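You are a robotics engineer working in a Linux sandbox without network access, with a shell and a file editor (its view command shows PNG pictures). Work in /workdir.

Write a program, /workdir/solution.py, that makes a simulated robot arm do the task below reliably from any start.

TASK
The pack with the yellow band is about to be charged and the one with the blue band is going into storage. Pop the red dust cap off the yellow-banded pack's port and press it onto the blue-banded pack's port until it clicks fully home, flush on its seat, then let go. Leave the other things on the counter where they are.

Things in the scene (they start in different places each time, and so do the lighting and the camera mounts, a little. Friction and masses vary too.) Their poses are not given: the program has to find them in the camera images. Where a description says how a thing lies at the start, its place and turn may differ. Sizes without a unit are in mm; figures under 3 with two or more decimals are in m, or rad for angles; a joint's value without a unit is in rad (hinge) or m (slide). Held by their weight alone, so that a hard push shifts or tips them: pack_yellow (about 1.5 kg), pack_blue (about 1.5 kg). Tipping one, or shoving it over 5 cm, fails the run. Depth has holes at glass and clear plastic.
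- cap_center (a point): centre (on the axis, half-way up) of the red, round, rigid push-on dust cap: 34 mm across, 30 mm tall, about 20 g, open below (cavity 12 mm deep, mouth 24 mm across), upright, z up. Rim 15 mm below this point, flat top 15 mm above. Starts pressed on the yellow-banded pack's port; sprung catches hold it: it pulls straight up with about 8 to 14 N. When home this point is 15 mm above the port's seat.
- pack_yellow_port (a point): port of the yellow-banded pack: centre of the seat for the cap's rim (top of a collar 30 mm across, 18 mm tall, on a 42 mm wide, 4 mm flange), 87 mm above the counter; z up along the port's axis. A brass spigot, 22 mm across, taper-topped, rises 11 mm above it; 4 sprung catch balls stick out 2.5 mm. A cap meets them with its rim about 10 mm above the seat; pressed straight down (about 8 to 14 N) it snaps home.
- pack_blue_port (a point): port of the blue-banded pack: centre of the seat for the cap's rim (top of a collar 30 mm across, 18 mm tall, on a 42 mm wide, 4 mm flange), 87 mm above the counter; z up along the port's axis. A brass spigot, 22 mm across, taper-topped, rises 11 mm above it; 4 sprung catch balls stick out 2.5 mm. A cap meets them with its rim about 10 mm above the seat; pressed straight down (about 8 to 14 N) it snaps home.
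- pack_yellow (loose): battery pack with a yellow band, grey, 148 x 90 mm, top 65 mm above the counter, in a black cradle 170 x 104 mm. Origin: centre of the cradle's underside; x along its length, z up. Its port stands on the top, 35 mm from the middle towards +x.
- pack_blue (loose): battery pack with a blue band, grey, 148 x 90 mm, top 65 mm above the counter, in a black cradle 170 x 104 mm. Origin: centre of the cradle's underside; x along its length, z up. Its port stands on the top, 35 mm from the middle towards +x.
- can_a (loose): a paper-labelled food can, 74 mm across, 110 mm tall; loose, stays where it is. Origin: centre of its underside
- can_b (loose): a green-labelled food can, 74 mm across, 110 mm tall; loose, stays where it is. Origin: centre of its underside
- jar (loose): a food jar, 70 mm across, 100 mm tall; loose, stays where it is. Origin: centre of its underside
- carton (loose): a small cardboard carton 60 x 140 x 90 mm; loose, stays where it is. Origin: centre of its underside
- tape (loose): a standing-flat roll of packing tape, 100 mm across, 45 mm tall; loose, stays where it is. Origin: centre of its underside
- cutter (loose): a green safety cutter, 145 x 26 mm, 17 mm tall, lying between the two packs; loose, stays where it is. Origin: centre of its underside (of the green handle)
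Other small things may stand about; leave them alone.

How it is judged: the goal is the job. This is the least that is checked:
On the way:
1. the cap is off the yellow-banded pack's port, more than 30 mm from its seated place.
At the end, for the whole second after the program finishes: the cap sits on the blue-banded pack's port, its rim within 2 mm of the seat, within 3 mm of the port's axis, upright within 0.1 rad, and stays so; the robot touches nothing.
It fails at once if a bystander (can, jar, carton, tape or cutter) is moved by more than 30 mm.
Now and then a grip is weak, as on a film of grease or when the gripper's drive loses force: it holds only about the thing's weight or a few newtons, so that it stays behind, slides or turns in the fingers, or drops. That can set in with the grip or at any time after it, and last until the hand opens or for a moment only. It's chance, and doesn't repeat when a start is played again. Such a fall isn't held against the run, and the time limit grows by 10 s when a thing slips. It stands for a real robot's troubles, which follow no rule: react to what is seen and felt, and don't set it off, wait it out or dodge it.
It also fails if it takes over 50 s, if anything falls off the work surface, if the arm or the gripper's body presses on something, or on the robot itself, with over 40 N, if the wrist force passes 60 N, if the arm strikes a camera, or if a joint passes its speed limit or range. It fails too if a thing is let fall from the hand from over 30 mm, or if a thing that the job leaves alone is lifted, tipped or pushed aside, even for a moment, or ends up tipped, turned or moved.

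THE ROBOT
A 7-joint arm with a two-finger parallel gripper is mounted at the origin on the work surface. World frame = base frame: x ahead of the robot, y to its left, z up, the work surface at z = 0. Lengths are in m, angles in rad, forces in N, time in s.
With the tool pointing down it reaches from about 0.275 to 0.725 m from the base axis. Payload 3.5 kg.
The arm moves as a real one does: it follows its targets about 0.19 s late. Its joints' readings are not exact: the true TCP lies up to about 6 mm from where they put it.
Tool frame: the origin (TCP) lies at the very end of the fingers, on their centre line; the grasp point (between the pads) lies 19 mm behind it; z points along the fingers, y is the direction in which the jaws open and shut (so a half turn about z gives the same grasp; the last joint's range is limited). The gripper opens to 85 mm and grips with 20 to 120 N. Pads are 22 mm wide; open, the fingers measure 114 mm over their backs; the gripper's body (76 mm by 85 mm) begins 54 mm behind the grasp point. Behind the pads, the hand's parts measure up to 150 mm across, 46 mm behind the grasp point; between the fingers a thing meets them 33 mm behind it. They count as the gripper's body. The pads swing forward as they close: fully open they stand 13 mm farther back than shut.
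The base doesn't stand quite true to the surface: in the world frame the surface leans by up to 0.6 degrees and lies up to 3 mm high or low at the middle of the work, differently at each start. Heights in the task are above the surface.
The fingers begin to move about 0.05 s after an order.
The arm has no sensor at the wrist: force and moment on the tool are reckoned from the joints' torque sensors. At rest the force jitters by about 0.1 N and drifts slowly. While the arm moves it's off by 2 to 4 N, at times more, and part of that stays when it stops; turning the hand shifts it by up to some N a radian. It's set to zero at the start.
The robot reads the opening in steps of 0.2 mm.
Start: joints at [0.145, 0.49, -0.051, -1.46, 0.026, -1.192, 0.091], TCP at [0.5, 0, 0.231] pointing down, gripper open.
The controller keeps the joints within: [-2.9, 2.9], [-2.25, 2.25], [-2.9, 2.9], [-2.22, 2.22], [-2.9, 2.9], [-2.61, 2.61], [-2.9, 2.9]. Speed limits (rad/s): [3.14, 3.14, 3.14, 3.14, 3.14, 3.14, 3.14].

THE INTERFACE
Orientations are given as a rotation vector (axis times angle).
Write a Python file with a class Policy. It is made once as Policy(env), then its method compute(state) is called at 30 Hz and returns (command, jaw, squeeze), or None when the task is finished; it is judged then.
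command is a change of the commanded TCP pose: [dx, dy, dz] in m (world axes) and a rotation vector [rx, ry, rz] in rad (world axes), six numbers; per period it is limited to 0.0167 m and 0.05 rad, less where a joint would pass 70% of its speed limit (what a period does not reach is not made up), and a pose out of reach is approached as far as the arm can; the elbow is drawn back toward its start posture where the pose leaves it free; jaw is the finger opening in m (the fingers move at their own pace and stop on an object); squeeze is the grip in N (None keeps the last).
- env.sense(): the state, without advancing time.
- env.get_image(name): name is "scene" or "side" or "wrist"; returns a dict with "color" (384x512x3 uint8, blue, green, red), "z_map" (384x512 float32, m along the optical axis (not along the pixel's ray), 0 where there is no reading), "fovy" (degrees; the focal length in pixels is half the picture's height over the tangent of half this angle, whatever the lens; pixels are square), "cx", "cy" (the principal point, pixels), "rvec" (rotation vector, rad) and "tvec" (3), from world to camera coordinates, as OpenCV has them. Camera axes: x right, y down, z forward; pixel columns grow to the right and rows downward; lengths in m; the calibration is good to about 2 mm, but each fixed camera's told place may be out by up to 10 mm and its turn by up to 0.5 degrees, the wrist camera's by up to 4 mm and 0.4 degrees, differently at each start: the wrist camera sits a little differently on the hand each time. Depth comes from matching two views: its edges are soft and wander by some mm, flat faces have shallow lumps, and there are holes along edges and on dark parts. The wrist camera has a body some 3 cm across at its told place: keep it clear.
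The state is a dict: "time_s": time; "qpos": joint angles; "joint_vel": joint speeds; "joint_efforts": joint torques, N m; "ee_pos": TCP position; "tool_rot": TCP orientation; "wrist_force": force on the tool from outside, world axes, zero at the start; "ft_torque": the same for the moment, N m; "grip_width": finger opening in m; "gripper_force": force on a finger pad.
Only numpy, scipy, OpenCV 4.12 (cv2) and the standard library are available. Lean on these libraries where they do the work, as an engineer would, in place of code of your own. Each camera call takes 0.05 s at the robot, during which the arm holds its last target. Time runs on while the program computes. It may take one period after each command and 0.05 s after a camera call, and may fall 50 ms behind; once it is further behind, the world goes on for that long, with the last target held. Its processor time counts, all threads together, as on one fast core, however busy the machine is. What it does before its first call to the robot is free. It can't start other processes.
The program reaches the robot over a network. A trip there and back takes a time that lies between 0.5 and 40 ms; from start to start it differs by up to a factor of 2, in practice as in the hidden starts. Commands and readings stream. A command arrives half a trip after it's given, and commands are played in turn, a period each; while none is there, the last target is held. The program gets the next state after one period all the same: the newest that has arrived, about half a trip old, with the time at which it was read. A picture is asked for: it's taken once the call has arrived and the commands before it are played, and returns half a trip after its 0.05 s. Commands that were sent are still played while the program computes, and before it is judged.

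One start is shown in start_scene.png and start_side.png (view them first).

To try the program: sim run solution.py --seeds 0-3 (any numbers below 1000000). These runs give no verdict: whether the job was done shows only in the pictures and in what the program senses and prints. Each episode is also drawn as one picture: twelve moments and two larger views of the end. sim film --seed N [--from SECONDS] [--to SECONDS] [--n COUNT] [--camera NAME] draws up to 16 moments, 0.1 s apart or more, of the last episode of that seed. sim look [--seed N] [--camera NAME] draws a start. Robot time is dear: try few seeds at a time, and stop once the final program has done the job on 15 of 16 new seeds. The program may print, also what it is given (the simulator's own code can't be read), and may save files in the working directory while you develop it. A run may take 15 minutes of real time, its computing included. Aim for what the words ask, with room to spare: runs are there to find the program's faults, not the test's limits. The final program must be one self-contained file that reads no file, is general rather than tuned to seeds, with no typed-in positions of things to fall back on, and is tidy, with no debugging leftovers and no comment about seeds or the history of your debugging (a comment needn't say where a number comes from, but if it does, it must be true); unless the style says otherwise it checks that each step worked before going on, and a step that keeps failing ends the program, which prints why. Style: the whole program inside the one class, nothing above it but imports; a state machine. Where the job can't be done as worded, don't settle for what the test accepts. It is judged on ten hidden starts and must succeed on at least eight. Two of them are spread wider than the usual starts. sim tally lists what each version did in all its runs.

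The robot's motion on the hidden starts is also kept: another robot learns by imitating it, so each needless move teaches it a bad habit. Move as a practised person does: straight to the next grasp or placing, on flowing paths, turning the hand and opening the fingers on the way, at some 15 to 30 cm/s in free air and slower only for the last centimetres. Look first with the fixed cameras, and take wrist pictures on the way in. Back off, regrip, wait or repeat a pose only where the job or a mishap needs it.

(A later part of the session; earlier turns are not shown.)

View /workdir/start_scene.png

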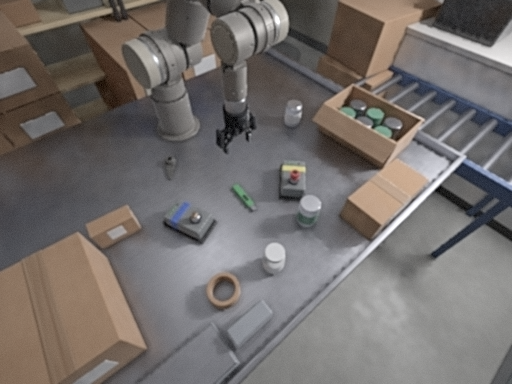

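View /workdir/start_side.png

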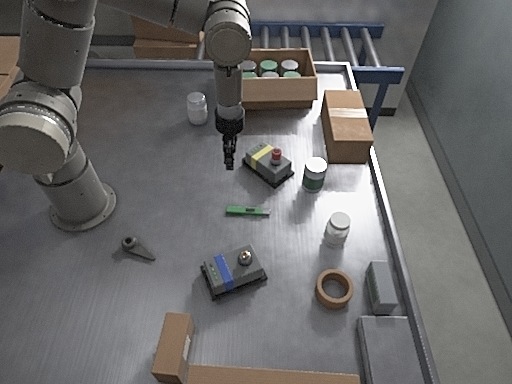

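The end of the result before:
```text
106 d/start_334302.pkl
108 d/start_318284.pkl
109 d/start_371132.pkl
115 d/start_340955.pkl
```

```bash
cd /workdir; cat solution.py dbg_tail.py > dbg.py; sim run dbg.py --seeds 106,109,115
```

```text
seed 106: ran (8.25 s)
  peaks (forces smoothed over 0.04 s; joint_speed as a share of its limit): {'wrist_N': 13.35, 'joint_speed': 0.25}
  printed:
      cap approach [ 670.4 -162.   105.6] [-0.005 -0.02   1.   ] mis 0.56 True True inhand [61.5 56.1 73.9] gap 0.31
      disc 0.006 53.6 [-1.7  1.6  0. ]
      seat [591.6 114.6  91.2] coarse [590.  108.9  90.6] tcp [602.  37. 173.]
      cap carry [601.   37.9 181.4] [-0.014 -0.008  1.   ] mis 0.42 True True inhand [-0.8 -0.5 -8.5] gap None
      disc 0.021 32.7 [0.6 0.  0. ]
      cap lower [592.3 113.5 150. ] [-0.018 -0.01   1.   ] mis 0.48 True True inhand [-0.7 -0.6 -8.5] gap None
      cap press [592.2 114.3 106.8] [-0.008 -0.011  1.   ] mis 0.44 True True inhand [-0.8 -0.6 -8.6] gap 0.31
      cap release [592.9 114.3 106.7] [-0.02  -0.009  1.   ] mis 0.48 True True inhand [-0.7  0.4 37.6] gap 0.47
    The cap is home on the blue-banded pack's port.
    363759 survey@0.0 approach@0.0 descend@1.2 grip@2.2 lift@2.5 carry@3.1 lower@4.3 press@5.0 release@6.0 done@6.9
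      F descend [-1.5 -1.9 -0.4] [0.9 0.2 1.9]
      F grip [-1.4 -1.2  1.1] [-0.9 -0.3 18.7]
      F lift [ -2.6  -3.4 -10.3] [ 3.   0.6 14.6]
      F press [-4.2 -0.6  0.2] [ 1.2  1.7 11.5]
seed 109: ran (9.37 s)
  peaks (forces smoothed over 0.04 s; joint_speed as a share of its limit): {'wrist_N': 11.68, 'joint_speed': 0.18}
  printed:
      cap approach [ 609.4 -264.2  111.5] [-0.009  0.015  1.   ] mis 0.56 True True inhand [31.1 78.1 64.8] gap 0.39
      disc 0.006 77.7 [-0.9  1.   0. ]
      seat [669.1 179.5  92. ] coarse [667.7 187.6  96.5] tcp [647. 133. 178.]
      cap carry [647.5 133.4 183.2] [-0.023  0.006  1.   ] mis 0.43 True True inhand [ 0.8 -0.1 -5.2] gap None
      disc 0.021 30.7 [ 0.1 -0.9  0. ]
      cap lower [668.6 179.8 151.3] [-0.024  0.014  1.   ] mis 0.42 True True inhand [ 0.8  0.  -5.2] gap None
      cap press [669.1 179.  107.5] [-0.011  0.012  1.   ] mis 0.48 True True inhand [ 0.8  0.  -5.2] gap 0.18
      cap release [668.6 179.8 107.5] [-0.007  0.012  1.   ] mis 0.52 True True inhand [-0.7 -0.7 40.4] gap 0.3
    The cap is home on the blue-banded pack's port.
    337995 survey@0.0 approach@0.0 descend@1.4 grip@2.5 lift@2.7 carry@3.3 lower@5.4 press@6.1 release@7.1 done@8.0
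      F descend [-1.9 -2.4 -0.6] [0.5 0.6 1.4]
      F grip [-0.9 -0.6  0.2] [-0.7  0.2  1.2]
      F lift [-2.3 -4.4 -9.3] [ 1.7  1.3 10.4]
      F press [-4.8 -1.5 -1.9] [ 0.2  0.4 10.7]
seed 115: ran (9.94 s)
  peaks (forces smoothed over 0.04 s; joint_speed as a share of its limit): {'wrist_N': 9.07, 'joint_speed': 0.21}
  printed:
      cap approach [ 502.5 -270.8  100.7] [-0.005  0.011  1.   ] mis 0.50 True True inhand [-3.  61.3 75.3] gap 0.21
      disc 0.006 100.1 [-0.9  1.4  0. ]
      seat [675.5 254.3  84.6] coarse [678.1 239.   85.7] tcp [647. 194. 166.]
      cap carry [646.4 194.4 173.6] [-0.002  0.005  1.   ] mis 0.46 True True inhand [-1.1 -0.  -8.1] gap None
      disc 0.021 37.4 [ 0.1 -0.9  0. ]
      cap lower [673.5 254.1 142.8] [-0.003  0.005  1.   ] mis 0.47 True True inhand [-1.  -0.1 -8. ] gap None
      cap press [675.7 253.4  99.7] [-0.003 -0.     1.   ] mis 0.45 True True inhand [-0.9 -0.1 -8.1] gap 0.21
      cap release [675.5 254.1  99.7] [-0.003  0.01   1.   ] mis 0.49 True True inhand [-2.  -0.4 37.9] gap 0.24
    The cap is home on the blue-banded pack's port.
    340955 survey@0.0 approach@0.0 descend@1.4 grip@2.6 lift@2.8 carry@3.4 lower@5.9 press@6.6 release@7.7 done@8.6
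      F descend [-0. -1. -1.] [2.3 0.7 2.2]
      F grip [ 0.8 -1.  -0.4] [ 1.  -0.4  0.9]
      F lift [ -0.5  -3.6 -10.5] [3.8 2.3 8.2]
      F press [-2.5 -0.  -0.5] [ 1.5  2.  10.3]
seed 106 drawn, picture: /workdir/pics/film_61_106.png
seed 109 drawn, picture: /workdir/pics/film_61_109.png
seed 115 drawn, picture: /workdir/pics/film_61_115.png
3 run
```

```bash
cd /workdir; cat > pl.py <<'E'
import pickle,sys,numpy as np,cv2
im=np.full((900,1400,3),255,np.uint8)
for r,id in enumerate(sys.argv[1:]):
    L,I=pickle.load(open('d/run_%s.pkl'%id,'rb'))
    t=np.array([l[0]['time_s'] for l in L]);P=np.array([l[0]['ee_pos'] for l in L]);k=np.r_[True,np.diff(t)>0];t=t[k];P=P[k]
    v=np.linalg.norm(np.gradient(P,t,axis=0),axis=1);y0=290+300*r
    for g in(0,.1,.2,.3):cv2.line(im,(0,int(y0-g*800)),(800,int(y0-g*800)),(200,200,200))
    cv2.polylines(im,[np.c_[t*90,y0-v*800].astype(np.int32)],False,(0,0,200),2)
    for n,s,tt,i in I:cv2.circle(im,(int(tt*90),y0),4,(200,0,0),-1)
    cv2.polylines(im,[np.c_[1100+P[:,1]*1000,y0-P[:,2]*1000].astype(np.int32)],False,(0,0,0),2)
cv2.imwrite('d/a.png',im)
E
python3 pl.py 363759 337995 340955; sim film --seed 106 --from 2.5 --to 3.3 --n 9 --camera wrist
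```

View /workdir/d/a.png

```text
picture: /workdir/pics/part_0_106.png
```

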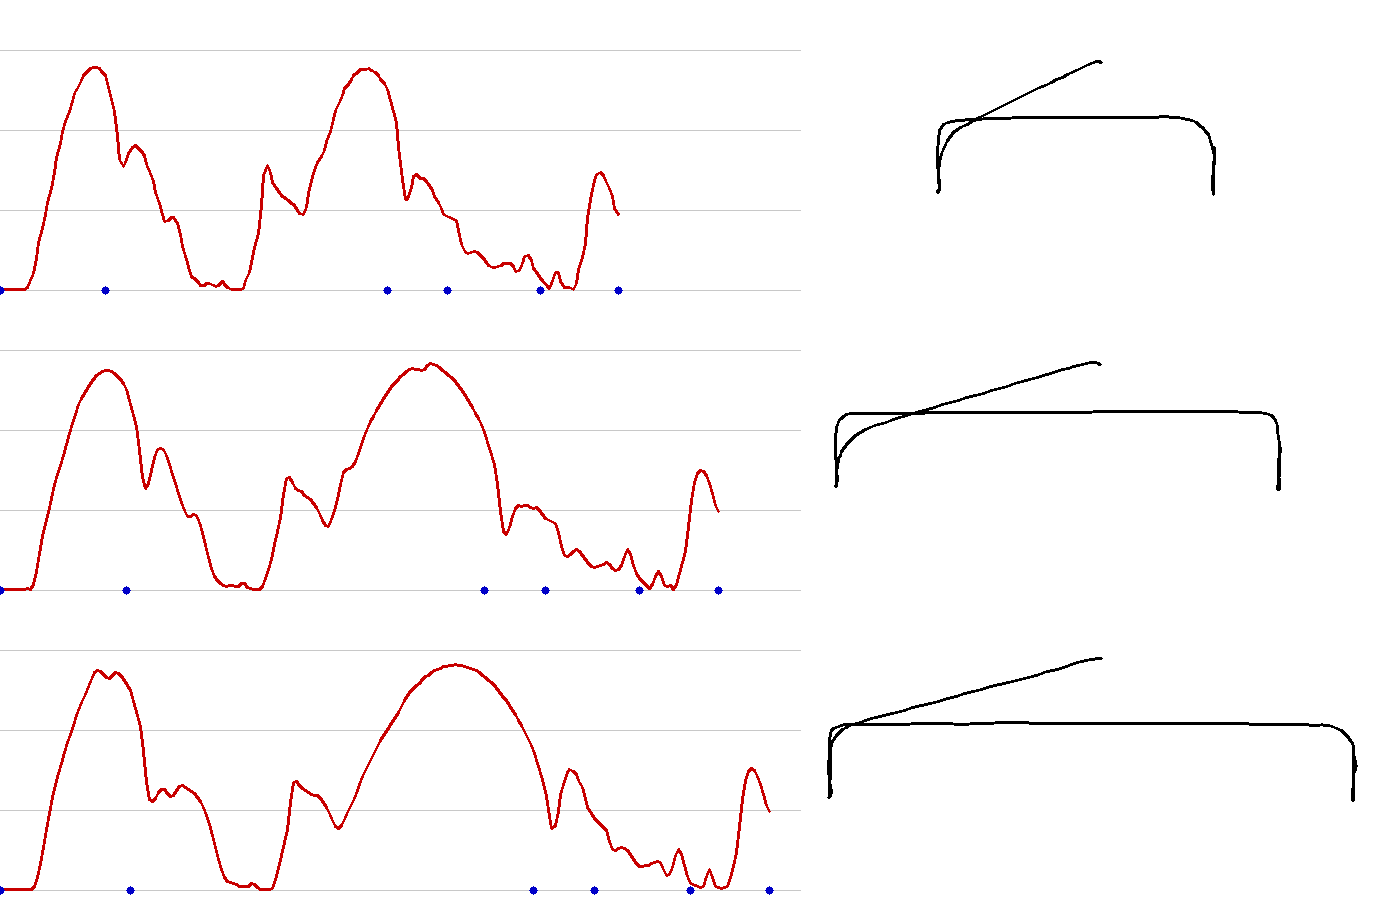

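View /workdir/pics/part_0_106.png

```bash
cd /workdir; sed -n 1,400p solution.py
```

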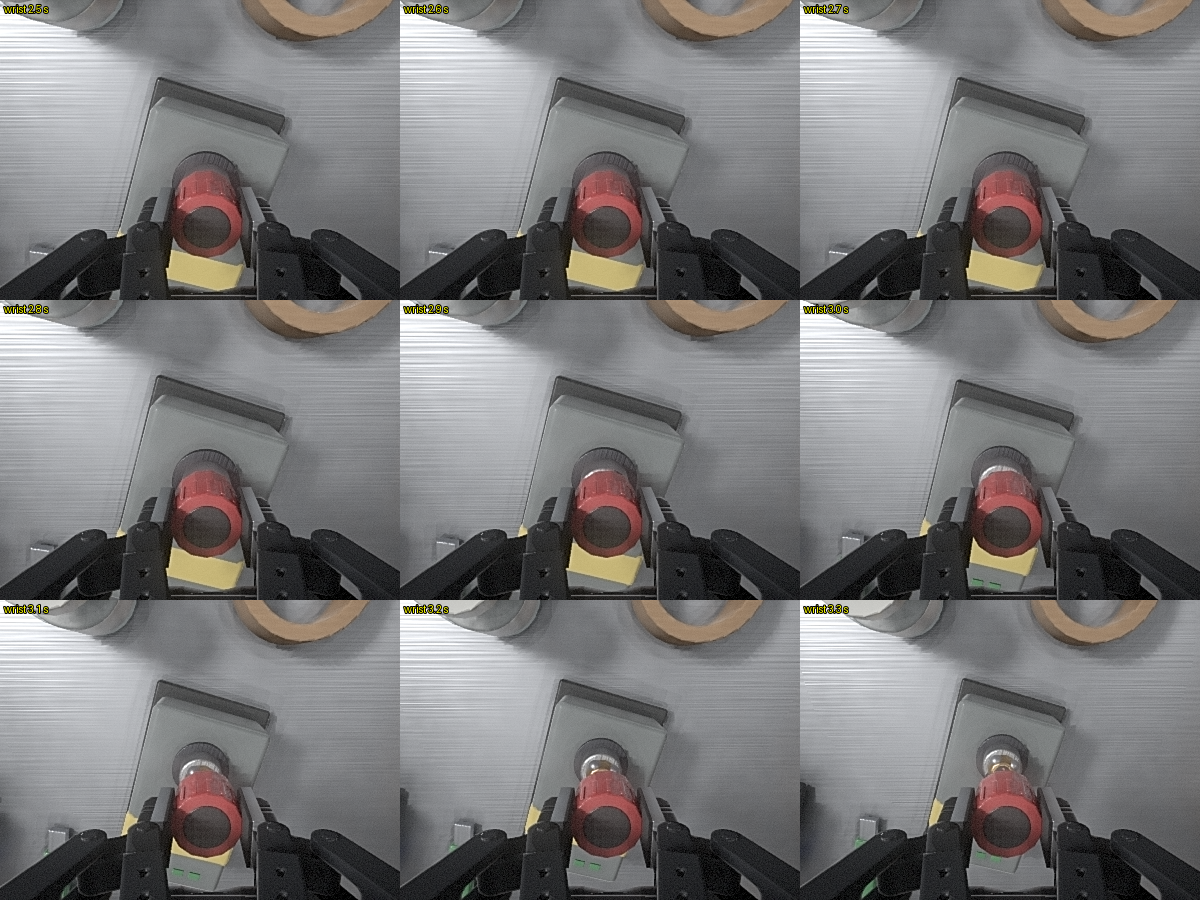

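```text
from collections import Counter
from itertools import product
from types import SimpleNamespace

import cv2
import numpy as np
from scipy.optimize import least_squares
from scipy.spatial import cKDTree
from scipy.spatial.transform import Rotation


class Policy:
    """Moves the red dust cap from the yellow-banded pack's port to the blue-banded one's.

    A state machine. Each state is a generator method that yields once per control
    period and returns the name of the next state.

        survey -> approach -> descend -> grip -> lift -> carry -> lower -> press -> release

    After a mishap:
        cap left behind or dropped:  search [-> inspect] -> descend
        cap not upright:             lift -> set_down -> inspect -> descend
        cap slid up in the fingers:  press -> regrip -> descend -> grip -> press
        cap jammed on the port:      press -> lift -> carry

    Units are m, rad, N and s.
    """

    PERIOD = 1 / 30
    UP = np.array([0.0, 0.0, 1.0])
    START_TCP = np.array([0.5, 0.0, 0.231])
    TOOL_DOWN = Rotation.from_rotvec([np.pi, 0.0, 0.0])
    ANY_WAY_UP = np.vstack([UP, -UP, Rotation.from_euler(
        "z", np.arange(8) * np.pi / 4).apply([1.0, 0.0, 0.0])])

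    # The cap and the packs.
    CAP_RADIUS = 0.0167
    CAP_HALF = 0.015
    CAP_DISC = 0.011            # radius of the dark disc on the cap's top
    CAVITY_RADIUS = 0.012
    CAVITY_DEPTH = 0.012
    PACK_HEIGHT = 0.065
    SEAT_HEIGHT = 0.022         # above the pack's top
    FLANGE_RADIUS = 0.021
    SPIGOT_HEIGHT = 0.011       # above the seat
    SPIGOT_DISC = 0.006         # radius of the dark insert in the spigot's top
    ENTRY_HEIGHT = 0.018        # rim above the seat where the slow press begins
    HOME_GAP = 0.0012           # largest rim-to-seat gap taken as flush

    # The hand.
    JAW_OPEN = 0.056
    JAW_SHUT = 0.015
    SQUEEZE = 50.0
    PAD_HALF_WIDTH = 0.011
    TIP_BELOW_CENTRE = 0.009    # how far the fingertips reach past the cap's centre
    WRIST_LENGTH = 0.35         # TCP to the wrist joint, roughly
    HAND_BOXES = np.array([     # low and high corners in the tool frame, jaws at JAW_OPEN
        [[-0.013, -0.042, -0.40], [0.013, -0.015, 0.000]],
        [[-0.013, 0.015, -0.40], [0.013, 0.042, 0.000]],
        [[-0.020, -0.057, -0.40], [0.020, 0.057, -0.042]],
        [[-0.020, -0.067, -0.40], [0.020, 0.067, -0.052]],
        [[-0.040, -0.045, -0.40], [0.040, 0.045, -0.072]],
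        [[-0.060, -0.060, -0.40], [0.095, 0.060, -0.120]]])

    # Motion and limits.
    SPEED = 0.19                # mean speed of a stroke; its peak is 1.5 times that
    TURN_SPEED = 0.85
    BLEND = 0.35                # the next stroke starts this long before the last one ends
    SEAT_FORCE = 5.0
    BUMP_FORCE = 18.0
    JAM_FORCE = 22.0
    MAX_VISITS = 8

    def __init__(self, env):
        self.env = env
        self.now = None                     # newest robot state
        self.pos = self.START_TCP.copy()    # commanded pose
        self.rot = self.TOOL_DOWN
        self.strokes = []
        self.jaw = self.JAW_OPEN
        self.mount = None                   # wrist camera's pose in the tool frame
        self.obstacles = None               # points standing on the counter
        self.counter_z = None
        self.source = self.target = None    # seats of the yellow and the blue pack's port
        self.cap = None                     # cap's centre and axis in the world
        self.held = None                    # the same in the tool frame
        self.grasp = None                   # planned TCP position and orientation
        self.trouble = "no fault seen"
        self.visits = Counter()
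        cv2.cvtColor(np.zeros((1, 1, 3), np.uint8), cv2.COLOR_BGR2LAB)  # builds its tables
        self.enter("survey")

    def compute(self, state):
        self.now = state
        while self.state not in ("done", "failed"):
            try:
                next(self.activity)
                return self.advance(), self.jaw, self.SQUEEZE
            except StopIteration as finished:
                self.enter(finished.value)
        return None

    def enter(self, state):
        self.visits[state] += 1
        if self.visits[state] > self.MAX_VISITS:
            self.trouble = f"'{state}' keeps failing ({self.trouble})"
            state = "failed"
        self.state = state
        if state == "failed":
            print(f"Giving up: {self.trouble}.")
        elif state == "done":
            print("The cap is home on the blue-banded pack's port.")
        else:
            self.activity = getattr(self, state)()

    def mishap(self, trouble, next_state):
        """Stops the arm, says what went wrong and names the state that deals with it."""
        self.strokes.clear()
        self.trouble = trouble
        print(f"{self.now['time_s']:.1f} s, {self.state}: {trouble}")
        return next_state

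    # ------------------------------------------------------------------ states

    def survey(self):
        """Finds both ports with the fixed cameras and calibrates the wrist camera."""
        views = [self.look("scene"), self.look("side")]
        self.calibrate_wrist()
        sightings = {"yellow": [], "blue": []}
        standing = []
        for view in views:
            height, area = self.height_map(view)
            for band, seat in self.find_ports(view, height, area).items():
                sightings[band].append(seat)
            standing.append(view.points[area & view.solid & (height > 0.008) & (height < 0.19)])
        missing = [band for band, seats in sightings.items() if not seats]
        if missing:
            yield
            return self.mishap(f"no port seen on the {missing[0]}-banded pack", "survey")
        self.obstacles = np.vstack(standing)[::2]
        self.source = np.mean(sightings["yellow"], axis=0)
        self.target = np.mean(sightings["blue"], axis=0)
        self.counter_z = self.source[2] - self.SEAT_HEIGHT - self.PACK_HEIGHT
        self.cap = SimpleNamespace(centre=self.source + self.CAP_HALF * self.UP, axis=self.UP)
        return "approach"

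    def approach(self):
        """Swings over the cap and measures it on the way in."""
        self.move_to(self.over(self.cap.centre, 0.055))
        for lead in (self.BLEND, 0.0):      # a finger may hide it in the first picture
            yield from self.until_blend(lead)
            cap = self.find_cap(self.look("wrist"), self.cap.centre, 0.05, [self.UP])
            if cap is not None and cap.exact:
                break
        else:
            return self.mishap("the cap is not where the fixed cameras saw it", "search")
        self.cap = cap
        self.source = cap.centre - self.CAP_HALF * self.UP
        self.target[2] = self.source[2]
        self.counter_z = self.source[2] - self.SEAT_HEIGHT - self.PACK_HEIGHT
        self.grasp = self.top_grasp(self.TOOL_DOWN)
        return "descend"

    def descend(self):
        """Lines the open fingers up with the cap and slides them over it."""
        pos, rot = self.grasp
        along = rot.apply(self.UP)
        depth = (pos - self.goal()[0]) @ along
        self.move_to(pos - depth * along, rot, self.BLEND)
        self.move_to(pos, duration=0.3 + abs(depth) / 0.15)
        unloaded = self.now["wrist_force"]
        for _ in self.until_there(0.002):
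            if np.linalg.norm(self.now["wrist_force"] - unloaded) > self.BUMP_FORCE:
                state = self.mishap("the fingers bumped into something", "inspect")
                self.move_to(self.now["ee_pos"] - 0.05 * along)
                yield from self.until_there()
                return state
            yield
        return "grip"

    def grip(self):
        """Closes the fingers and checks that the cap is between them."""
        self.jaw = self.JAW_SHUT
        yield from self.until(lambda: self.now["gripper_force"] > 0.8 * self.SQUEEZE, 0.7)
        if not self.holding():
            return self.mishap("the fingers missed the cap", "search")
        self.held = self.in_tool(self.cap, self.now["ee_pos"], self.tool())
        return "press" if self.on_port(self.cap, self.target) else "lift"

    def lift(self):
        """Pulls straight up until the fingers have cleared the place where the cap was."""
        start = self.now["ee_pos"]
        top = self.over(self.target, 0.08)[2]
        self.move_to([*self.pos[:2], top], duration=0.45 + abs(top - start[2]) / 0.18)
        clear = min(max(start[2] + 0.03, self.counter_z + 0.12), top - 0.005)
        yield from self.until(lambda: self.now["ee_pos"][2] > clear or not self.holding(), 3.0)
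        if not self.holding():
            return self.mishap("the cap slipped out of the fingers", "search")
        return "carry" if self.is_pressable() else "set_down"

    def carry(self):
        """Carries the cap over and measures it and the port in the same picture."""
        # Aiming a little short of the port keeps it in view past the cap and the fingers.
        for short, lead in ((0.015, self.BLEND), (0.035, 0.0)):
            rot = self.upright(self.goal()[1])
            self.move_to(self.over(self.target - rot.apply([short, 0, 0]) * [1, 1, 0], 0.08), rot)
            if not (yield from self.while_holding(self.until_blend(lead))):
                return self.mishap("the cap slipped out of the fingers", "search")
            view = self.look("wrist")
            seat = self.find_seat(view)
            if seat is not None:
                break
        else:
            return self.mishap("the blue-banded pack's port is not in view", "carry")
        self.target = seat
        return (yield from self.check_hold(view, "lower"))

    def lower(self):
        """Lowers the cap to just above the spigot and measures both again, closer and slower."""
        home, rot = self.home_pose()
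        height = self.goal()[0][2]
        self.move_to([*home[:2], height], rot, self.BLEND)
        entry = home + self.ENTRY_HEIGHT * self.UP
        self.move_to(entry, duration=0.35 + abs(height - entry[2]) / 0.13)
        if not (yield from self.while_holding(self.until_blend(0.2))):
            return self.mishap("the cap slipped out of the fingers", "search")
        view = self.look("wrist")
        self.refine_seat(view)
        return (yield from self.check_hold(view, "press"))

    def press(self):
        """Presses the cap down the port's axis until it meets the seat, and checks the gap."""
        home, rot = self.home_pose()
        unloaded = self.now["wrist_force"]
        blocked = False
        for _ in self.press_strokes(home, rot):
            if not self.holding():
                return self.mishap("the cap slipped out of the fingers", "search")
            force = self.now["wrist_force"] - unloaded
            height = self.now["ee_pos"][2] - home[2]
            if height < -0.0003 or (height < 0.0015 and force[2] > self.SEAT_FORCE):
                break
            blocked = np.linalg.norm(force) > self.JAM_FORCE
            if blocked:
                self.strokes.clear()
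                self.move_to([*self.pos[:2], self.now["ee_pos"][2]], duration=self.PERIOD)
                yield from self.until_blend(0.0)
                break
            yield
        view = self.look("wrist")
        cap = self.find_held_cap(view)
        if cap is not None and self.is_home(view, cap):
            return "release"
        if cap is not None and not blocked and self.on_port(cap, self.target):
            return self.mishap("the cap slid in the fingers before it was home", "regrip")
        return self.mishap("the cap did not go onto the port", "lift")

    def release(self):
        """Lets go, withdraws and checks that the cap has stayed home."""
        self.strokes.clear()
        yield from self.open_fingers()
        self.move_to(self.pos + 0.055 * self.UP, duration=0.55)
        yield from self.until_there(0.01)
        view = self.look("wrist")
        cap = self.find_cap(view, self.cap.centre, 0.05, [self.UP])
        if cap is not None and self.is_home(view, cap):
            return "done"
        return self.mishap("the cap is not home after letting go", "search")

    def regrip(self):
        """Lets the cap rest on the port's catches in order to take a fresh hold."""
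        yield from self.open_fingers()
        cap = self.find_cap(self.look("wrist"), self.cap.centre, 0.04, [self.UP])
        if cap is None or not self.on_port(cap, self.target):
            return self.mishap("the cap did not stay on the port", "search")
        self.cap = cap
        self.grasp = self.top_grasp(self.rot)
        return "descend"

    def search(self):
        """Looks for a cap that is out of the hand, under the hand first."""
        yield from self.open_fingers()
        yield from self.until_there(0.004)
        view = self.look("wrist")
        cap = self.find_cap(view, self.now["ee_pos"], 0.35, self.ANY_WAY_UP)
        if cap is not None and cap.exact:
            if self.is_home(view, cap) and self.now["ee_pos"][2] > cap.centre[2] + 0.025:
                return "done"
            near = np.linalg.norm((cap.centre - self.pos)[:2]) < 0.03
            if near and (self.on_port(cap, self.source) or self.on_port(cap, self.target)):
                self.cap = cap
                self.grasp = self.top_grasp(self.rot)
                return "descend"
        if cap is None:
            yield from self.pause(0.4)  # it may still be bouncing
            centre = self.find_red([self.look("scene"), self.look("side")])
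            if centre is None:
                state = self.mishap("no camera sees the cap", "search")
                self.move_to(self.over(self.pos * [0.85, 0.85, 0], self.counter_z + 0.24))
                return state
            cap = SimpleNamespace(centre=centre, axis=self.UP)
        self.cap = cap
        return "inspect"

    def inspect(self):
        """Works out how a loose cap lies and moves in front of a grasp that is free."""
        rot = self.hand_pose(self.yaw(), 0.0)
        camera = rot.apply(self.mount.true) * [1, 1, 0]
        for attempt in range(3):
            # A cap on its side is viewed from along its axis, so that one end shows.
            standoff = 0.7 * camera
            if self.on_side(self.cap):
                along = self.cap.axis * [1, 1, 0]
                standoff = (0.11 + 0.015 * attempt) * along * np.sign(along @ camera + 1e-6)
            above = self.over(self.cap.centre + standoff - camera, 0.06)
            if self.pos[2] < above[2] - 0.03:
                self.move_to([*self.goal()[0][:2], above[2]])
                yield from self.until_blend()
            self.move_to(above, rot)
            yield from self.until_there(0.004)
            view = self.look("wrist")
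            cap = self.find_cap(view, self.cap.centre, 0.12, self.ANY_WAY_UP)
            if cap is None:
                return self.mishap("the cap has moved on", "search")
            self.cap = cap
            if cap.sure:
                break
        else:
            return self.mishap("it is not clear how the cap lies", "search")
        yield from self.pause(0.15)
        again = self.find_cap(self.look("wrist"), cap.centre, 0.05, [cap.axis])
        if again is None or np.linalg.norm(again.centre - cap.centre) > 0.002:
            return self.mishap("the cap is still rolling", "inspect")
        self.grasp = self.free_grasp(view)
        if self.grasp is None:
            return self.mishap("the cap lies where the hand cannot get at it", "failed")
        pos, rot = self.grasp
        along = rot.apply(self.UP)
        self.move_to(pos + along * max(self.pos[2] - 0.03 - pos[2], 0.04) / along[2], rot)
        yield from self.until_blend(0.2)
        return "descend"

    def set_down(self):
        """Puts a badly turned cap on a free spot, turned toward upright, for a new grasp."""
        place = self.free_place()
        if place is None:
            return self.mishap("there is no free spot to put the cap down", "failed")
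        pos, rot = place
        self.move_to(self.over(pos, 0.15), rot)
        yield from self.until_blend(0.2)
        self.move_to(pos, duration=1.2)
        unloaded = self.now["wrist_force"]
        for _ in self.until_there(0.002):
            if not self.holding():
                return self.mishap("the cap slipped out of the fingers", "search")
            if np.linalg.norm(self.now["wrist_force"] - unloaded) > self.BUMP_FORCE:
                self.strokes.clear()
                if self.now["ee_pos"][2] > pos[2] + 0.015:
                    return self.mishap("the hand bumped into something", "lift")
                break
            yield
        yield from self.open_fingers()
        self.cap = SimpleNamespace(centre=pos + rot.apply(self.held.centre),
                                   axis=rot.apply(self.held.axis))
        self.move_to(self.pos - 0.05 * rot.apply(self.UP))
        yield from self.until_blend(0.15)
        return "inspect"

    # ------------------------------------------------------------------ motion

    def move_to(self, pos, rot=None, duration=0.0):
        """Starts a smooth stroke from the present goal; overlapping strokes add up."""
        goal_pos, goal_rot = self.goal()
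        shift = np.asarray(pos) - goal_pos
        turn = np.zeros(3) if rot is None else (rot * goal_rot.inv()).as_rotvec()
        distance = np.linalg.norm(shift)
        duration = max(duration or 0.3 + min(2.0 * distance, 0.35), distance / self.SPEED,
                       np.linalg.norm(turn) / self.TURN_SPEED)
        periods = int(np.ceil(duration / self.PERIOD))
        phase = np.linspace(0.0, 1.0, periods + 1)
        self.strokes.append(np.outer(np.diff(3 * phase ** 2 - 2 * phase ** 3), [*shift, *turn]))

    def advance(self):
        """Takes this period's step off the running strokes."""
        step = sum((stroke[0] for stroke in self.strokes), np.zeros(6))
        self.strokes = [stroke[1:] for stroke in self.strokes if len(stroke) > 1]
        self.pos = self.pos + step[:3]
        self.rot = Rotation.from_rotvec(step[3:]) * self.rot
        return step

    def goal(self):
        """The commanded pose once the running strokes are played."""
        rest = sum((stroke.sum(axis=0) for stroke in self.strokes), np.zeros(6))
        return self.pos + rest[:3], Rotation.from_rotvec(rest[3:]) * self.rot

    def until(self, condition, timeout):
        deadline = self.now["time_s"] + timeout
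        while not condition() and self.now["time_s"] < deadline:
            yield
```

```bash
cd /workdir; python3 - <<'E'
s=open('solution.py').read()
def rep(a,b):
    global s
    assert s.count(a)==1,a
    s=s.replace(a,b)
rep('''        self.jaw = self.JAW_SHUT
''','''        self.empty_force = self.now["wrist_force"]
        self.jaw = self.JAW_SHUT
''')
rep('''        self.trouble = "no fault seen"
''','''        self.empty_force = None             # wrist force just before the fingers closed
        self.trouble = "no fault seen"
''')
rep('''        return "carry" if self.is_pressable() else "set_down"
''','''        if self.empty_force[2] - self.now["wrist_force"][2] > self.PACK_PULL:
            state = self.mishap("the pack is coming up with the cap", "lift")
            self.move_to(start)
            yield from self.until_there()
            return state
        return "carry" if self.is_pressable() else "set_down"
''')
rep('''    SEAT_FORCE = 5.0
    BUMP_FORCE = 18.0
    JAM_FORCE = 22.0
''','''    SEAT_FORCE = 5.0            # the rim is felt on its seat
    PACK_PULL = 8.0             # more than the cap hangs from the fingers
    BUMP_FORCE = 18.0
    JAM_FORCE = 22.0            # ends a first press
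    FIRM_JAM_FORCE = 30.0       # ends a repeated one
''')
rep('''        blocked = False
''','''        limit = self.JAM_FORCE if self.visits["press"] == 1 else self.FIRM_JAM_FORCE
        blocked = False
''')
rep("np.linalg.norm(force) > self.JAM_FORCE","np.linalg.norm(force) > limit")
rep('''        if cap is None:
            yield from self.pause(0.4)''','''        if cap is None or cap.misfit > 0.002:
            yield from self.pause(0.4)''')
rep('''        cap left behind or dropped:  search [-> inspect] -> descend
        cap not upright:             lift -> set_down -> inspect -> descend
''','''        cap left behind:             search -> descend
        cap dropped:                 search -> inspect -> descend
        cap picked up askew:         lift -> set_down -> inspect -> descend
''')
open('solution.py','w').write(s)
E
sed -n '415,800p' solution.py; awk 'length>100' solution.py; python3 -m pyflakes solution.py 2>&1 | head
```

```bash
cd /workdir; sim run solution.py --seeds 1000-1007
```

```text
    def until_blend(self, lead=BLEND):
        while max(map(len, self.strokes), default=0) * self.PERIOD > lead:
            yield

    def until_there(self, tolerance=0.003):
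        """Plays the strokes and waits for the arm; makes up for steps the controller cut."""
        def there():
            return (np.linalg.norm(self.now["ee_pos"] - self.pos) < tolerance
                    and (self.tool() * self.rot.inv()).magnitude() < 0.02)

        yield from self.until_blend(0.0)
        yield from self.until(there, 0.8)
        if np.linalg.norm(self.now["ee_pos"] - self.pos) > max(tolerance, 0.002):
            wanted = self.pos, self.rot
            self.pos, self.rot = np.array(self.now["ee_pos"]), self.tool()
            self.move_to(*wanted)
            yield from self.until_blend(0.0)
            yield from self.until(there, 0.8)

    def press_strokes(self, home, rot):
        """A last correction above the spigot, then slowly down to a little below `home`."""
        self.move_to([*home[:2], min(home[2] + self.ENTRY_HEIGHT, self.pos[2])], rot, 0.2)
        yield from self.until_blend(0.14)
        astray = np.linalg.norm((self.now["ee_pos"] - home)[:2]) > 0.005
        if astray or self.visits["lower"] > 1:
            yield from self.until_there(0.001)
        self.move_to(home - 0.002 * self.UP, duration=0.85)
        yield from self.pause(1.8)

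    def while_holding(self, waiting):
        """Runs a wait, cut short if the cap is lost; returns whether it is still held."""
        for _ in waiting:
            if not self.holding():
                break
            yield
        return self.holding()

    def check_hold(self, view, next_state):
        """Names `next_state` if the picture shows the cap fit to be pressed on."""
        cap = self.find_held_cap(view)
        if cap is not None and cap.exact and self.is_pressable():
            return next_state
        self.strokes.clear()
        if not (yield from self.while_holding(self.pause(0.3))):
            return self.mishap("the cap slipped out of the fingers", "search")
        if cap is not None and not self.is_pressable():
            return self.mishap("the cap has turned in the fingers", "lift")
        return self.mishap("the cap is not seen clearly between the fingers", "lift")

    def open_fingers(self):
        self.jaw = self.JAW_OPEN
        yield from self.until(lambda: self.now["grip_width"] > self.JAW_OPEN - 0.012, 0.8)

    def tool(self):
        return Rotation.from_rotvec(self.now["tool_rot"])

    def yaw(self):
        jaws = self.rot.apply([0.0, 1.0, 0.0])
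        return np.arctan2(jaws[0], -jaws[1])

    def holding(self):
        return 0.027 < self.now["grip_width"] < 0.046

    # ------------------------------------------------------------------ planning

    def over(self, point, rise):
        """A place `rise` above a point, or higher if something stands on the way there."""
        way = np.linspace(self.pos[:2], point[:2], 25)
        near = cKDTree(way).query(self.obstacles[:, :2], distance_upper_bound=0.06)[0] < 0.06
        tallest = np.sort(self.obstacles[near, 2])[-10] if near.sum() > 10 else self.counter_z
        return np.array([*point[:2], max(point[2] + rise, tallest + 0.03, self.counter_z + 0.14)])

    def tilt(self, axis):
        return np.arccos(np.clip(axis[2], -1.0, 1.0))

    def on_side(self, cap):
        return abs(cap.axis[2]) < 0.85

    def is_pressable(self):
        """Whether a modest lean of the hand would stand the held cap upright."""
        return self.tilt(-self.held.axis) < 0.6

    def home_pose(self):
        """The TCP pose in which the held cap is home on the blue-banded pack's port."""
        rot = self.upright(self.goal()[1])
        return self.target + self.CAP_HALF * self.UP - rot.apply(self.held.centre), rot

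    def upright(self, rot):
        """The tool orientation nearest to `rot` in which the held cap stands upright."""
        axis = rot.apply(self.held.axis)
        return Rotation.align_vectors(self.UP, axis)[0] * rot if self.tilt(axis) > 0.04 else rot

    def in_tool(self, cap, tcp, tool):
        return SimpleNamespace(centre=tool.inv().apply(cap.centre - tcp),
                               axis=tool.inv().apply(cap.axis))

    def hand_pose(self, yaw, pitch):
        """Tool orientation: pointing down, turned by `yaw`, then pitched about the jaws."""
        return Rotation.from_euler("z", yaw) * self.TOOL_DOWN * Rotation.from_euler("y", pitch)

    def top_grasp(self, rot):
        return self.cap.centre + self.TIP_BELOW_CENTRE * rot.apply(self.UP), rot

    def reachable(self, pos, rot):
        """Within reach, and not pointing so far outward that the wrist would straighten."""
        along = rot.apply(self.UP)
        wrist = np.linalg.norm((pos - self.WRIST_LENGTH * along)[:2])
        return 0.27 < wrist < 0.73 and along[:2] @ pos[:2] / np.linalg.norm(pos[:2]) < 0.37

    def clearance(self, pos, rot, points):
        """Least distance from the open hand, and from its way in, to the points."""
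        local = rot.inv().apply(points - pos)
        local = local[(abs(local[:, :2]) < 0.13).all(axis=1), None]
        outside = np.maximum(self.HAND_BOXES[:, 0] - local, local - self.HAND_BOXES[:, 1])
        return np.linalg.norm(np.maximum(outside, 0.0), axis=2).min(initial=1.0)

    def free_grasp(self, view):
        """The best free grasp of a loose cap. One that is not upright is taken with the
        hand leaning toward its top, so that leaning the other way will right it."""
        cap = self.cap
        seen = view.points[::3, ::3][view.solid[::3, ::3]]
        seen = seen[(seen[:, 2] > cap.centre[2] - 0.011) & (seen[:, 2] < view.tcp[2] - 0.015)
                    & (self.cap_distance(seen, cap.centre, cap.axis) > 0.007)]
        far = np.linalg.norm((self.obstacles - cap.centre)[:, :2], axis=1)
        points = np.vstack([seen, self.obstacles[(far > 0.09) & (far < 0.35)][::2]])
        if self.on_side(cap):
            heading = np.arctan2(cap.axis[1], cap.axis[0])
            yaws = (heading + np.arange(4) * np.pi / 2 + np.pi) % (2 * np.pi) - np.pi
        else:
            yaws = np.radians(np.arange(-90, 91, 7.5))
        options = []
        for yaw, pitch in product(yaws[abs(yaws) < 1.9], (0.0, -0.35, 0.35, -0.55, 0.55)):
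            rot = self.hand_pose(yaw, pitch)
            across, jaws, along = rot.as_matrix().T
            by_ends = abs(jaws @ cap.axis) > 0.7
            if by_ends and abs(cap.axis[2]) > 0.25:
                continue
            cost = (np.arccos(np.clip(-along @ cap.axis, -1.0, 1.0)) + by_ends * (0.5 + abs(pitch))
                    + 0.1 * abs(yaw - self.yaw()))
            for aside, shallow in product((0.0, -0.007, 0.007), (0.0, 0.004)):
                reach = self.TIP_BELOW_CENTRE - 0.005 * abs(pitch) - shallow
                pos = cap.centre + reach * along + aside * across
                above_ground = pos[2] - self.PAD_HALF_WIDTH * abs(across[2]) > cap.centre[2] - 0.012
                if above_ground and self.reachable(pos, rot):
                    options.append((cost + 30 * (abs(aside) + shallow), pos, rot))
        best, best_cost = None, np.inf
        for cost, pos, rot in sorted(options, key=lambda option: option[0]):
            if cost > best_cost:
                break
            room = self.clearance(pos, rot, points)
            cost += 40 * max(0.012 - room, 0.0)
            if room > 0.002 and cost < best_cost:
                best, best_cost = (pos, rot), cost
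        return best

    def free_place(self):
        """The nearest free pose from which the held cap, let go just above the counter,
        settles upright, or on its side if one turn of the hand is not enough."""
        x, y, z = self.held.axis
        lean = np.arctan2(x, -z) if abs(y) < 0.7 else 0.0
        if abs(lean) > 1.28:
            lean -= np.sign(lean) * np.pi / 2
        pitch = np.clip(lean, -0.8, 0.8)
        spots = np.mgrid[0.3:0.6:0.02, -0.4:0.4:0.02].reshape(2, -1).T
        room = cKDTree(self.obstacles[:, :2]).query(spots)[0]
        radius = np.linalg.norm(spots, axis=1)
        spots = spots[(room > 0.07) & (radius > 0.36) & (radius < 0.56)]
        rots = [self.hand_pose(yaw, pitch) for yaw in np.radians(np.arange(-90, 91, 30))]
        costs = np.add.outer(np.linalg.norm(spots - self.pos[:2], axis=1),
                             [0.15 * (rot * self.rot.inv()).magnitude() for rot in rots])
        for spot, turn in zip(*np.unravel_index(np.argsort(costs, axis=None), costs.shape)):
            rot = rots[turn]
            tilt = self.tilt(rot.apply(self.held.axis))
            height = self.CAP_HALF * abs(np.cos(tilt)) + self.CAP_RADIUS * np.sin(tilt) + 0.004
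            pos = np.array([*spots[spot], self.counter_z + height]) - rot.apply(self.held.centre)
            if self.reachable(pos, rot) and all(
                    self.clearance(pos + rise * self.UP, rot, self.obstacles[::4]) > 0.025
                    for rise in (0.0, 0.05)):
                return pos, rot
        return None

    # ------------------------------------------------------------------ vision

    def look(self, camera):
        """Takes a picture and turns it into world points and colour measures."""
        shot = self.env.get_image(camera)
        depth = shot["z_map"]
        rows, cols = depth.shape
        focal = rows / 2 / np.tan(np.radians(shot["fovy"]) / 2)
        turn = Rotation.from_rotvec(shot["rvec"]).inv()
        view = SimpleNamespace(
            colour=shot["color"], valid=depth > 0, turn=turn, eye=-turn.apply(shot["tvec"]),
            matrix=np.array([[focal, 0, shot["cx"]], [0, focal, shot["cy"]], [0, 0, 1]]))
        if camera == "wrist" and self.mount is not None:
            view.tool = turn * self.mount.turn.inv()
            view.tcp = view.eye - view.tool.apply(self.mount.told)
            view.eye = view.tcp + view.tool.apply(self.mount.true)
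        v, u = np.indices(depth.shape, dtype=np.float32)
        to_world = np.c_[turn.as_matrix() @ np.linalg.inv(view.matrix), view.eye]
        # Soft depth edges leave points in mid-air; `solid` leaves those out.
        step = cv2.morphologyEx(depth, cv2.MORPH_GRADIENT, np.ones((3, 3)))
        view.solid = step < 0.02 * depth
        view.points = cv2.transform(cv2.merge([u * depth, v * depth, depth]), to_world)
        lab = cv2.cvtColor(view.colour, cv2.COLOR_BGR2LAB).astype(np.float32)
        light, red, yellow = cv2.split(lab)
        shade_gain = np.clip(150 / (light + 40), 1, 2)
        view.yellow = yellow - 128
        view.red = (red - 128 - 0.7 * abs(view.yellow)) * shade_gain
        return view

    def calibrate_wrist(self):
        """Finds where the wrist camera sits from the faces of the two open pads."""
        self.mount = None
        view = self.look("wrist")
        to_tool, tcp = self.tool().inv(), self.now["ee_pos"]
        told = to_tool.apply(view.eye - tcp)
        points = to_tool.apply(view.points[view.valid] - tcp)
        x, y, z = points[(abs(points[:, 2] + 0.017) < 0.021) & (abs(points[:, 0]) < 0.03)].T
        errors = []
        for side in (1, -1):
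            inner = (side * y > 0.01) & (abs(x) < 0.005)
            if inner.sum() > 50:
                face = np.median(y[inner])
                front = abs(side * (y - face) - 0.004) < 0.002
                if front.sum() > 20:
                    errors.append([np.median(x[front]) - self.PAD_HALF_WIDTH, face, 0.0])
        error = np.clip(np.mean(errors, axis=0), -0.005, 0.005) if len(errors) == 2 else 0.0
        self.mount = SimpleNamespace(turn=to_tool * view.turn, told=told, true=told - error)

    def height_map(self, view):
        """Each pixel's height above the counter, and the pixels in the arm's work area."""
        x, y, z = cv2.split(view.points)
        radius = np.hypot(x, y)
        area = view.valid & (x > 0.1) & (radius > 0.2) & (radius < 0.85)
        low = view.points[area & (abs(z) < 0.03)][::9]
        design = np.c_[low[:, :2], np.ones(len(low))]
        flat = np.ones(len(low), bool)
        for tolerance in (0.012, 0.006, 0.004):
            plane = np.linalg.lstsq(design[flat], low[flat, 2], rcond=None)[0]
            flat = abs(design @ plane - low[:, 2]) < tolerance
        return z - (plane[0] * x + plane[1] * y + plane[2]), area

    def find_ports(self, view, height, area):
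        """Rough seats by band colour: small bumps on pack-high tops with a band beside them."""
        on_top = area & (abs(height - self.PACK_HEIGHT + 0.002) < 0.012)
        top, yellow = view.points[on_top], view.yellow[on_top]
        raised = area & (height > self.PACK_HEIGHT + 0.013) & (height < 0.135)
        count, labels, stats, _ = cv2.connectedComponentsWithStats(raised.astype(np.uint8))
        seats, scores = {}, {"yellow": 0.15, "blue": 0.15}
        for label in range(1, count):
            if not 12 < stats[label, cv2.CC_STAT_AREA] < 500:
                continue
            bump = view.points[labels == label]
            xy = bump[bump[:, 2] > np.percentile(bump[:, 2], 85) - 0.008, :2].mean(axis=0)
            spread = np.percentile(np.linalg.norm(bump[:, :2] - xy, axis=1), 75)
            distance = np.linalg.norm(top[:, :2] - xy, axis=1)
            around = (distance > 0.022) & (distance < 0.045)
            band = (distance > 0.055) & (distance < 0.09)
            if spread > 0.028 or around.sum() < 0.8 * len(bump) or band.sum() < 20:
                continue
            tint = yellow[band] - np.median(yellow[around])
            name, score = max(("yellow", np.mean(tint > 8)), ("blue", np.mean(tint < -8)),
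                              key=lambda entry: entry[1])
            if score > scores[name]:
                scores[name] = score
                seats[name] = np.array([*xy, np.median(top[around, 2]) + self.SEAT_HEIGHT])
        return seats

    def find_red(self, views):
        """The reddest spot of the work area in the fixed cameras' pictures, if any."""
        best, best_score = None, 5.0
        for view in views:
            height, area = self.height_map(view)
            area &= (height > -0.005) & (height < 0.135)
            _, score, _, pixel = cv2.minMaxLoc(cv2.blur(view.red * area, (5, 5)),
                                               area.astype(np.uint8))
            if score > best_score:
                best, best_score = view.points[pixel[::-1]].astype(float), score
        return best

    def find_disc(self, view, image, centre, normal, radius, near_side=False):
        """Centre of a dark disc in a bright ring that lies on a known plane, and its contrast.
        With `near_side`, only the part of the outline that faces the camera is used."""
        scale, half = 0.00015, int((radius + 0.007) / 0.00015)
        across = Rotation.align_vectors(normal, self.UP)[0].as_matrix()[:, :2] * scale
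        corner = centre - across.sum(axis=1) * half
        warp = view.matrix @ view.turn.inv().as_matrix() @ np.c_[across, corner - view.eye]
        patch = cv2.warpPerspective(image.astype(np.float32), warp, (2 * half + 1,) * 2,
                                    flags=cv2.INTER_LINEAR | cv2.WARP_INVERSE_MAP)
        size = int((radius + 0.002) / scale)
        v, u = np.mgrid[-size:size + 1, -size:size + 1]
        beyond = np.hypot(u, v) * scale - radius
        if near_side:
            toward = (view.eye - centre) @ across
            beyond[u * toward[0] + v * toward[1] < 0.2 * np.hypot(u, v) * np.hypot(*toward)] = 1.0
        ring, disc = abs(beyond - 0.0008) < 0.0007, abs(beyond + 0.0008) < 0.0007
        kernel = (ring / ring.sum() - disc / disc.sum()).astype(np.float32)
        _, contrast, _, peak = cv2.minMaxLoc(cv2.matchTemplate(patch, kernel, cv2.TM_CCORR))
        return corner + across @ (np.array(peak) + size), contrast

    def pack_top(self, view, seat):
        """Height of the pack's top around a port, or None if it is not in view."""
        points = view.points[::2, ::2][view.valid[::2, ::2]]
        points = points[abs(points[:, 2] - seat[2] + self.SEAT_HEIGHT) < 0.02]
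        around = abs(np.linalg.norm(points[:, :2] - seat[:2], axis=1) - 0.032) < 0.008
        return float(np.median(points[around, 2])) if around.sum() > 30 else None

    def find_seat(self, view):
        """The exact seat of the blue-banded pack's bare port, or None if it is hidden."""
        top = self.pack_top(view, self.target)
        if top is None:
            return None
        level = top + self.SEAT_HEIGHT + self.SPIGOT_HEIGHT
        points = view.points[view.valid & (abs(view.points[..., 2] - level) < 0.005)]
        points = points[np.linalg.norm(points[:, :2] - self.target[:2], axis=1) < 0.04]
        if len(points) < 200:
            return None
        rough = np.array([*points[:, :2].mean(axis=0), level + 0.0005])
        centre, contrast = self.find_disc(view, view.colour[..., 2], rough, self.UP,
                                          self.SPIGOT_DISC)
        if contrast < 17 or np.linalg.norm(centre - rough) > 0.0047:
            return None
        return np.array([*centre[:2], top + self.SEAT_HEIGHT])

    def refine_seat(self, view):
        """The seat again, from the flange's outline, which shows beside the lowered cap."""
        base = self.target - self.SEAT_HEIGHT * self.UP
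        centre, contrast = self.find_disc(view, view.colour[..., 1], base, self.UP,
                                          self.FLANGE_RADIUS, near_side=True)
        if contrast > 10 and np.linalg.norm(centre - base) < 0.0045:
            self.target = centre + self.SEAT_HEIGHT * self.UP

    def cap_distance(self, points, centre, axis):
        """Signed distance from the points to the surface of the cap, cavity included."""
        along = (points - centre) @ axis
        radial = np.linalg.norm(points - centre - np.outer(along, axis), axis=1)
        side, end = radial - self.CAP_RADIUS, abs(along) - self.CAP_HALF
        solid = (np.hypot(np.maximum(side, 0), np.maximum(end, 0))
                 + np.minimum(np.maximum(side, end), 0))
        cavity = np.maximum(radial - self.CAVITY_RADIUS, along + self.CAP_HALF - self.CAVITY_DEPTH)
        return np.maximum(solid, -cavity)

    def fit_cap(self, points, eye, axis):
        """Fits the cap's shape to the points, starting from a guess of its axis."""
        middle = points.mean(axis=0)
        middle += 0.011 * (middle - eye) / np.linalg.norm(middle - eye)
        frame = Rotation.align_vectors(axis, self.UP)[0].as_matrix()

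        def pose(values):
            direction = frame @ [values[3], values[4], 0.02]
            return middle + values[:3], direction / np.linalg.norm(direction)

        fit = least_squares(lambda values: self.cap_distance(points, *pose(values)) * 1000,
                            np.zeros(5), loss="soft_l1", f_scale=0.7, x_scale=0.005,
                            ftol=1e-3, max_nfev=20)
        centre, axis = pose(fit.x)
        return SimpleNamespace(centre=centre, axis=axis, misfit=np.mean(abs(fit.fun)) / 1000)

    def find_cap(self, view, near, radius, axes):
        """The cap's pose in a wrist picture, or None. `sure` says that its top and mouth
        could be told apart, `exact` that the disc on its top was measured."""
        close = view.valid & (abs(view.points - near.astype(np.float32)) < radius).all(axis=2)
        red = ((cv2.blur(view.red, (3, 3)) > 7) & close).astype(np.uint8)
        red = cv2.morphologyEx(red, cv2.MORPH_CLOSE, np.ones((5, 5), np.uint8))
        outlines = cv2.findContours(red, cv2.RETR_EXTERNAL, cv2.CHAIN_APPROX_SIMPLE)[0]
        outline = max(outlines, key=cv2.contourArea, default=None)
        if outline is None or cv2.contourArea(outline) < 350:
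            return None
        inside = cv2.fillConvexPoly(np.zeros_like(red), cv2.convexHull(outline), 1)
        points = view.points[view.solid & (cv2.erode(inside, np.ones((5, 5))) > 0)].astype(float)
        if len(points) < 100:
            return None
        points = points[np.linalg.norm(points - np.median(points, axis=0), axis=1) < 0.035]
        sample = points[::max(1, len(points) // 300)]
        fits = [self.fit_cap(sample, view.eye, axis) for axis in axes]
        cap = min(fits, key=lambda fit: fit.misfit)
        sight = view.eye - cap.centre
        end_shows = abs(cap.axis @ sight) > 0.3 * np.linalg.norm(sight)
        cap.sure = end_shows and cap.misfit < 0.0015 and all(
            fit.misfit > 1.1 * cap.misfit for fit in fits if fit.axis @ cap.axis < 0.5)
        cap.exact = False

        top = cap.centre + self.CAP_HALF * cap.axis
        face = points[np.linalg.norm(points - top, axis=1) < self.CAP_DISC - 0.001]
        if len(face) > 100:
            middle = face.mean(axis=0)
```

```text
seed 1000: ran (10.12 s)
  peaks (forces smoothed over 0.04 s; joint_speed as a share of its limit): {'wrist_N': 13.88, 'joint_speed': 0.17}
  printed:
    The cap is home on the blue-banded pack's port.
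seed 1001: ran (8.16 s)
  peaks (forces smoothed over 0.04 s; joint_speed as a share of its limit): {'wrist_N': 38.06, 'joint_speed': 0.17}
  printed:
    The cap is home on the blue-banded pack's port.
seed 1002: ran (8.33 s)
  peaks (forces smoothed over 0.04 s; joint_speed as a share of its limit): {'wrist_N': 13.17, 'joint_speed': 0.17}
  printed:
    The cap is home on the blue-banded pack's port.
seed 1003: ran (8.14 s)
  peaks (forces smoothed over 0.04 s; joint_speed as a share of its limit): {'wrist_N': 12.52, 'joint_speed': 0.16}
  printed:
    The cap is home on the blue-banded pack's port.
seed 1004: ran (8.01 s)
  peaks (forces smoothed over 0.04 s; joint_speed as a share of its limit): {'wrist_N': 10.9, 'joint_speed': 0.16}
  printed:
    The cap is home on the blue-banded pack's port.
seed 1005: ran (8.64 s)
  peaks (forces smoothed over 0.04 s; joint_speed as a share of its limit): {'wrist_N': 13.65, 'joint_speed': 0.17}
  printed:
    The cap is home on the blue-banded pack's port.
seed 1006: ran (9.02 s)
  peaks (forces smoothed over 0.04 s; joint_speed as a share of its limit): {'wrist_N': 12.02, 'joint_speed': 0.26}
  printed:
    The cap is home on the blue-banded pack's port.
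seed 1007: ran (8.46 s)
  peaks (forces smoothed over 0.04 s; joint_speed as a share of its limit): {'wrist_N': 11.27, 'joint_speed': 0.16}
  printed:
    The cap is home on the blue-banded pack's port.
seed 1000 drawn, picture: /workdir/pics/film_69_1000.png
seed 1001 drawn, picture: /workdir/pics/film_69_1001.png
seed 1002 drawn, picture: /workdir/pics/film_69_1002.png
seed 1003 drawn, picture: /workdir/pics/film_69_1003.png
seed 1004 drawn, picture: /workdir/pics/film_69_1004.png
seed 1005 drawn, picture: /workdir/pics/film_69_1005.png
seed 1006 drawn, picture: /workdir/pics/film_69_1006.png
seed 1007 drawn, picture: /workdir/pics/film_69_1007.png
8 run
```

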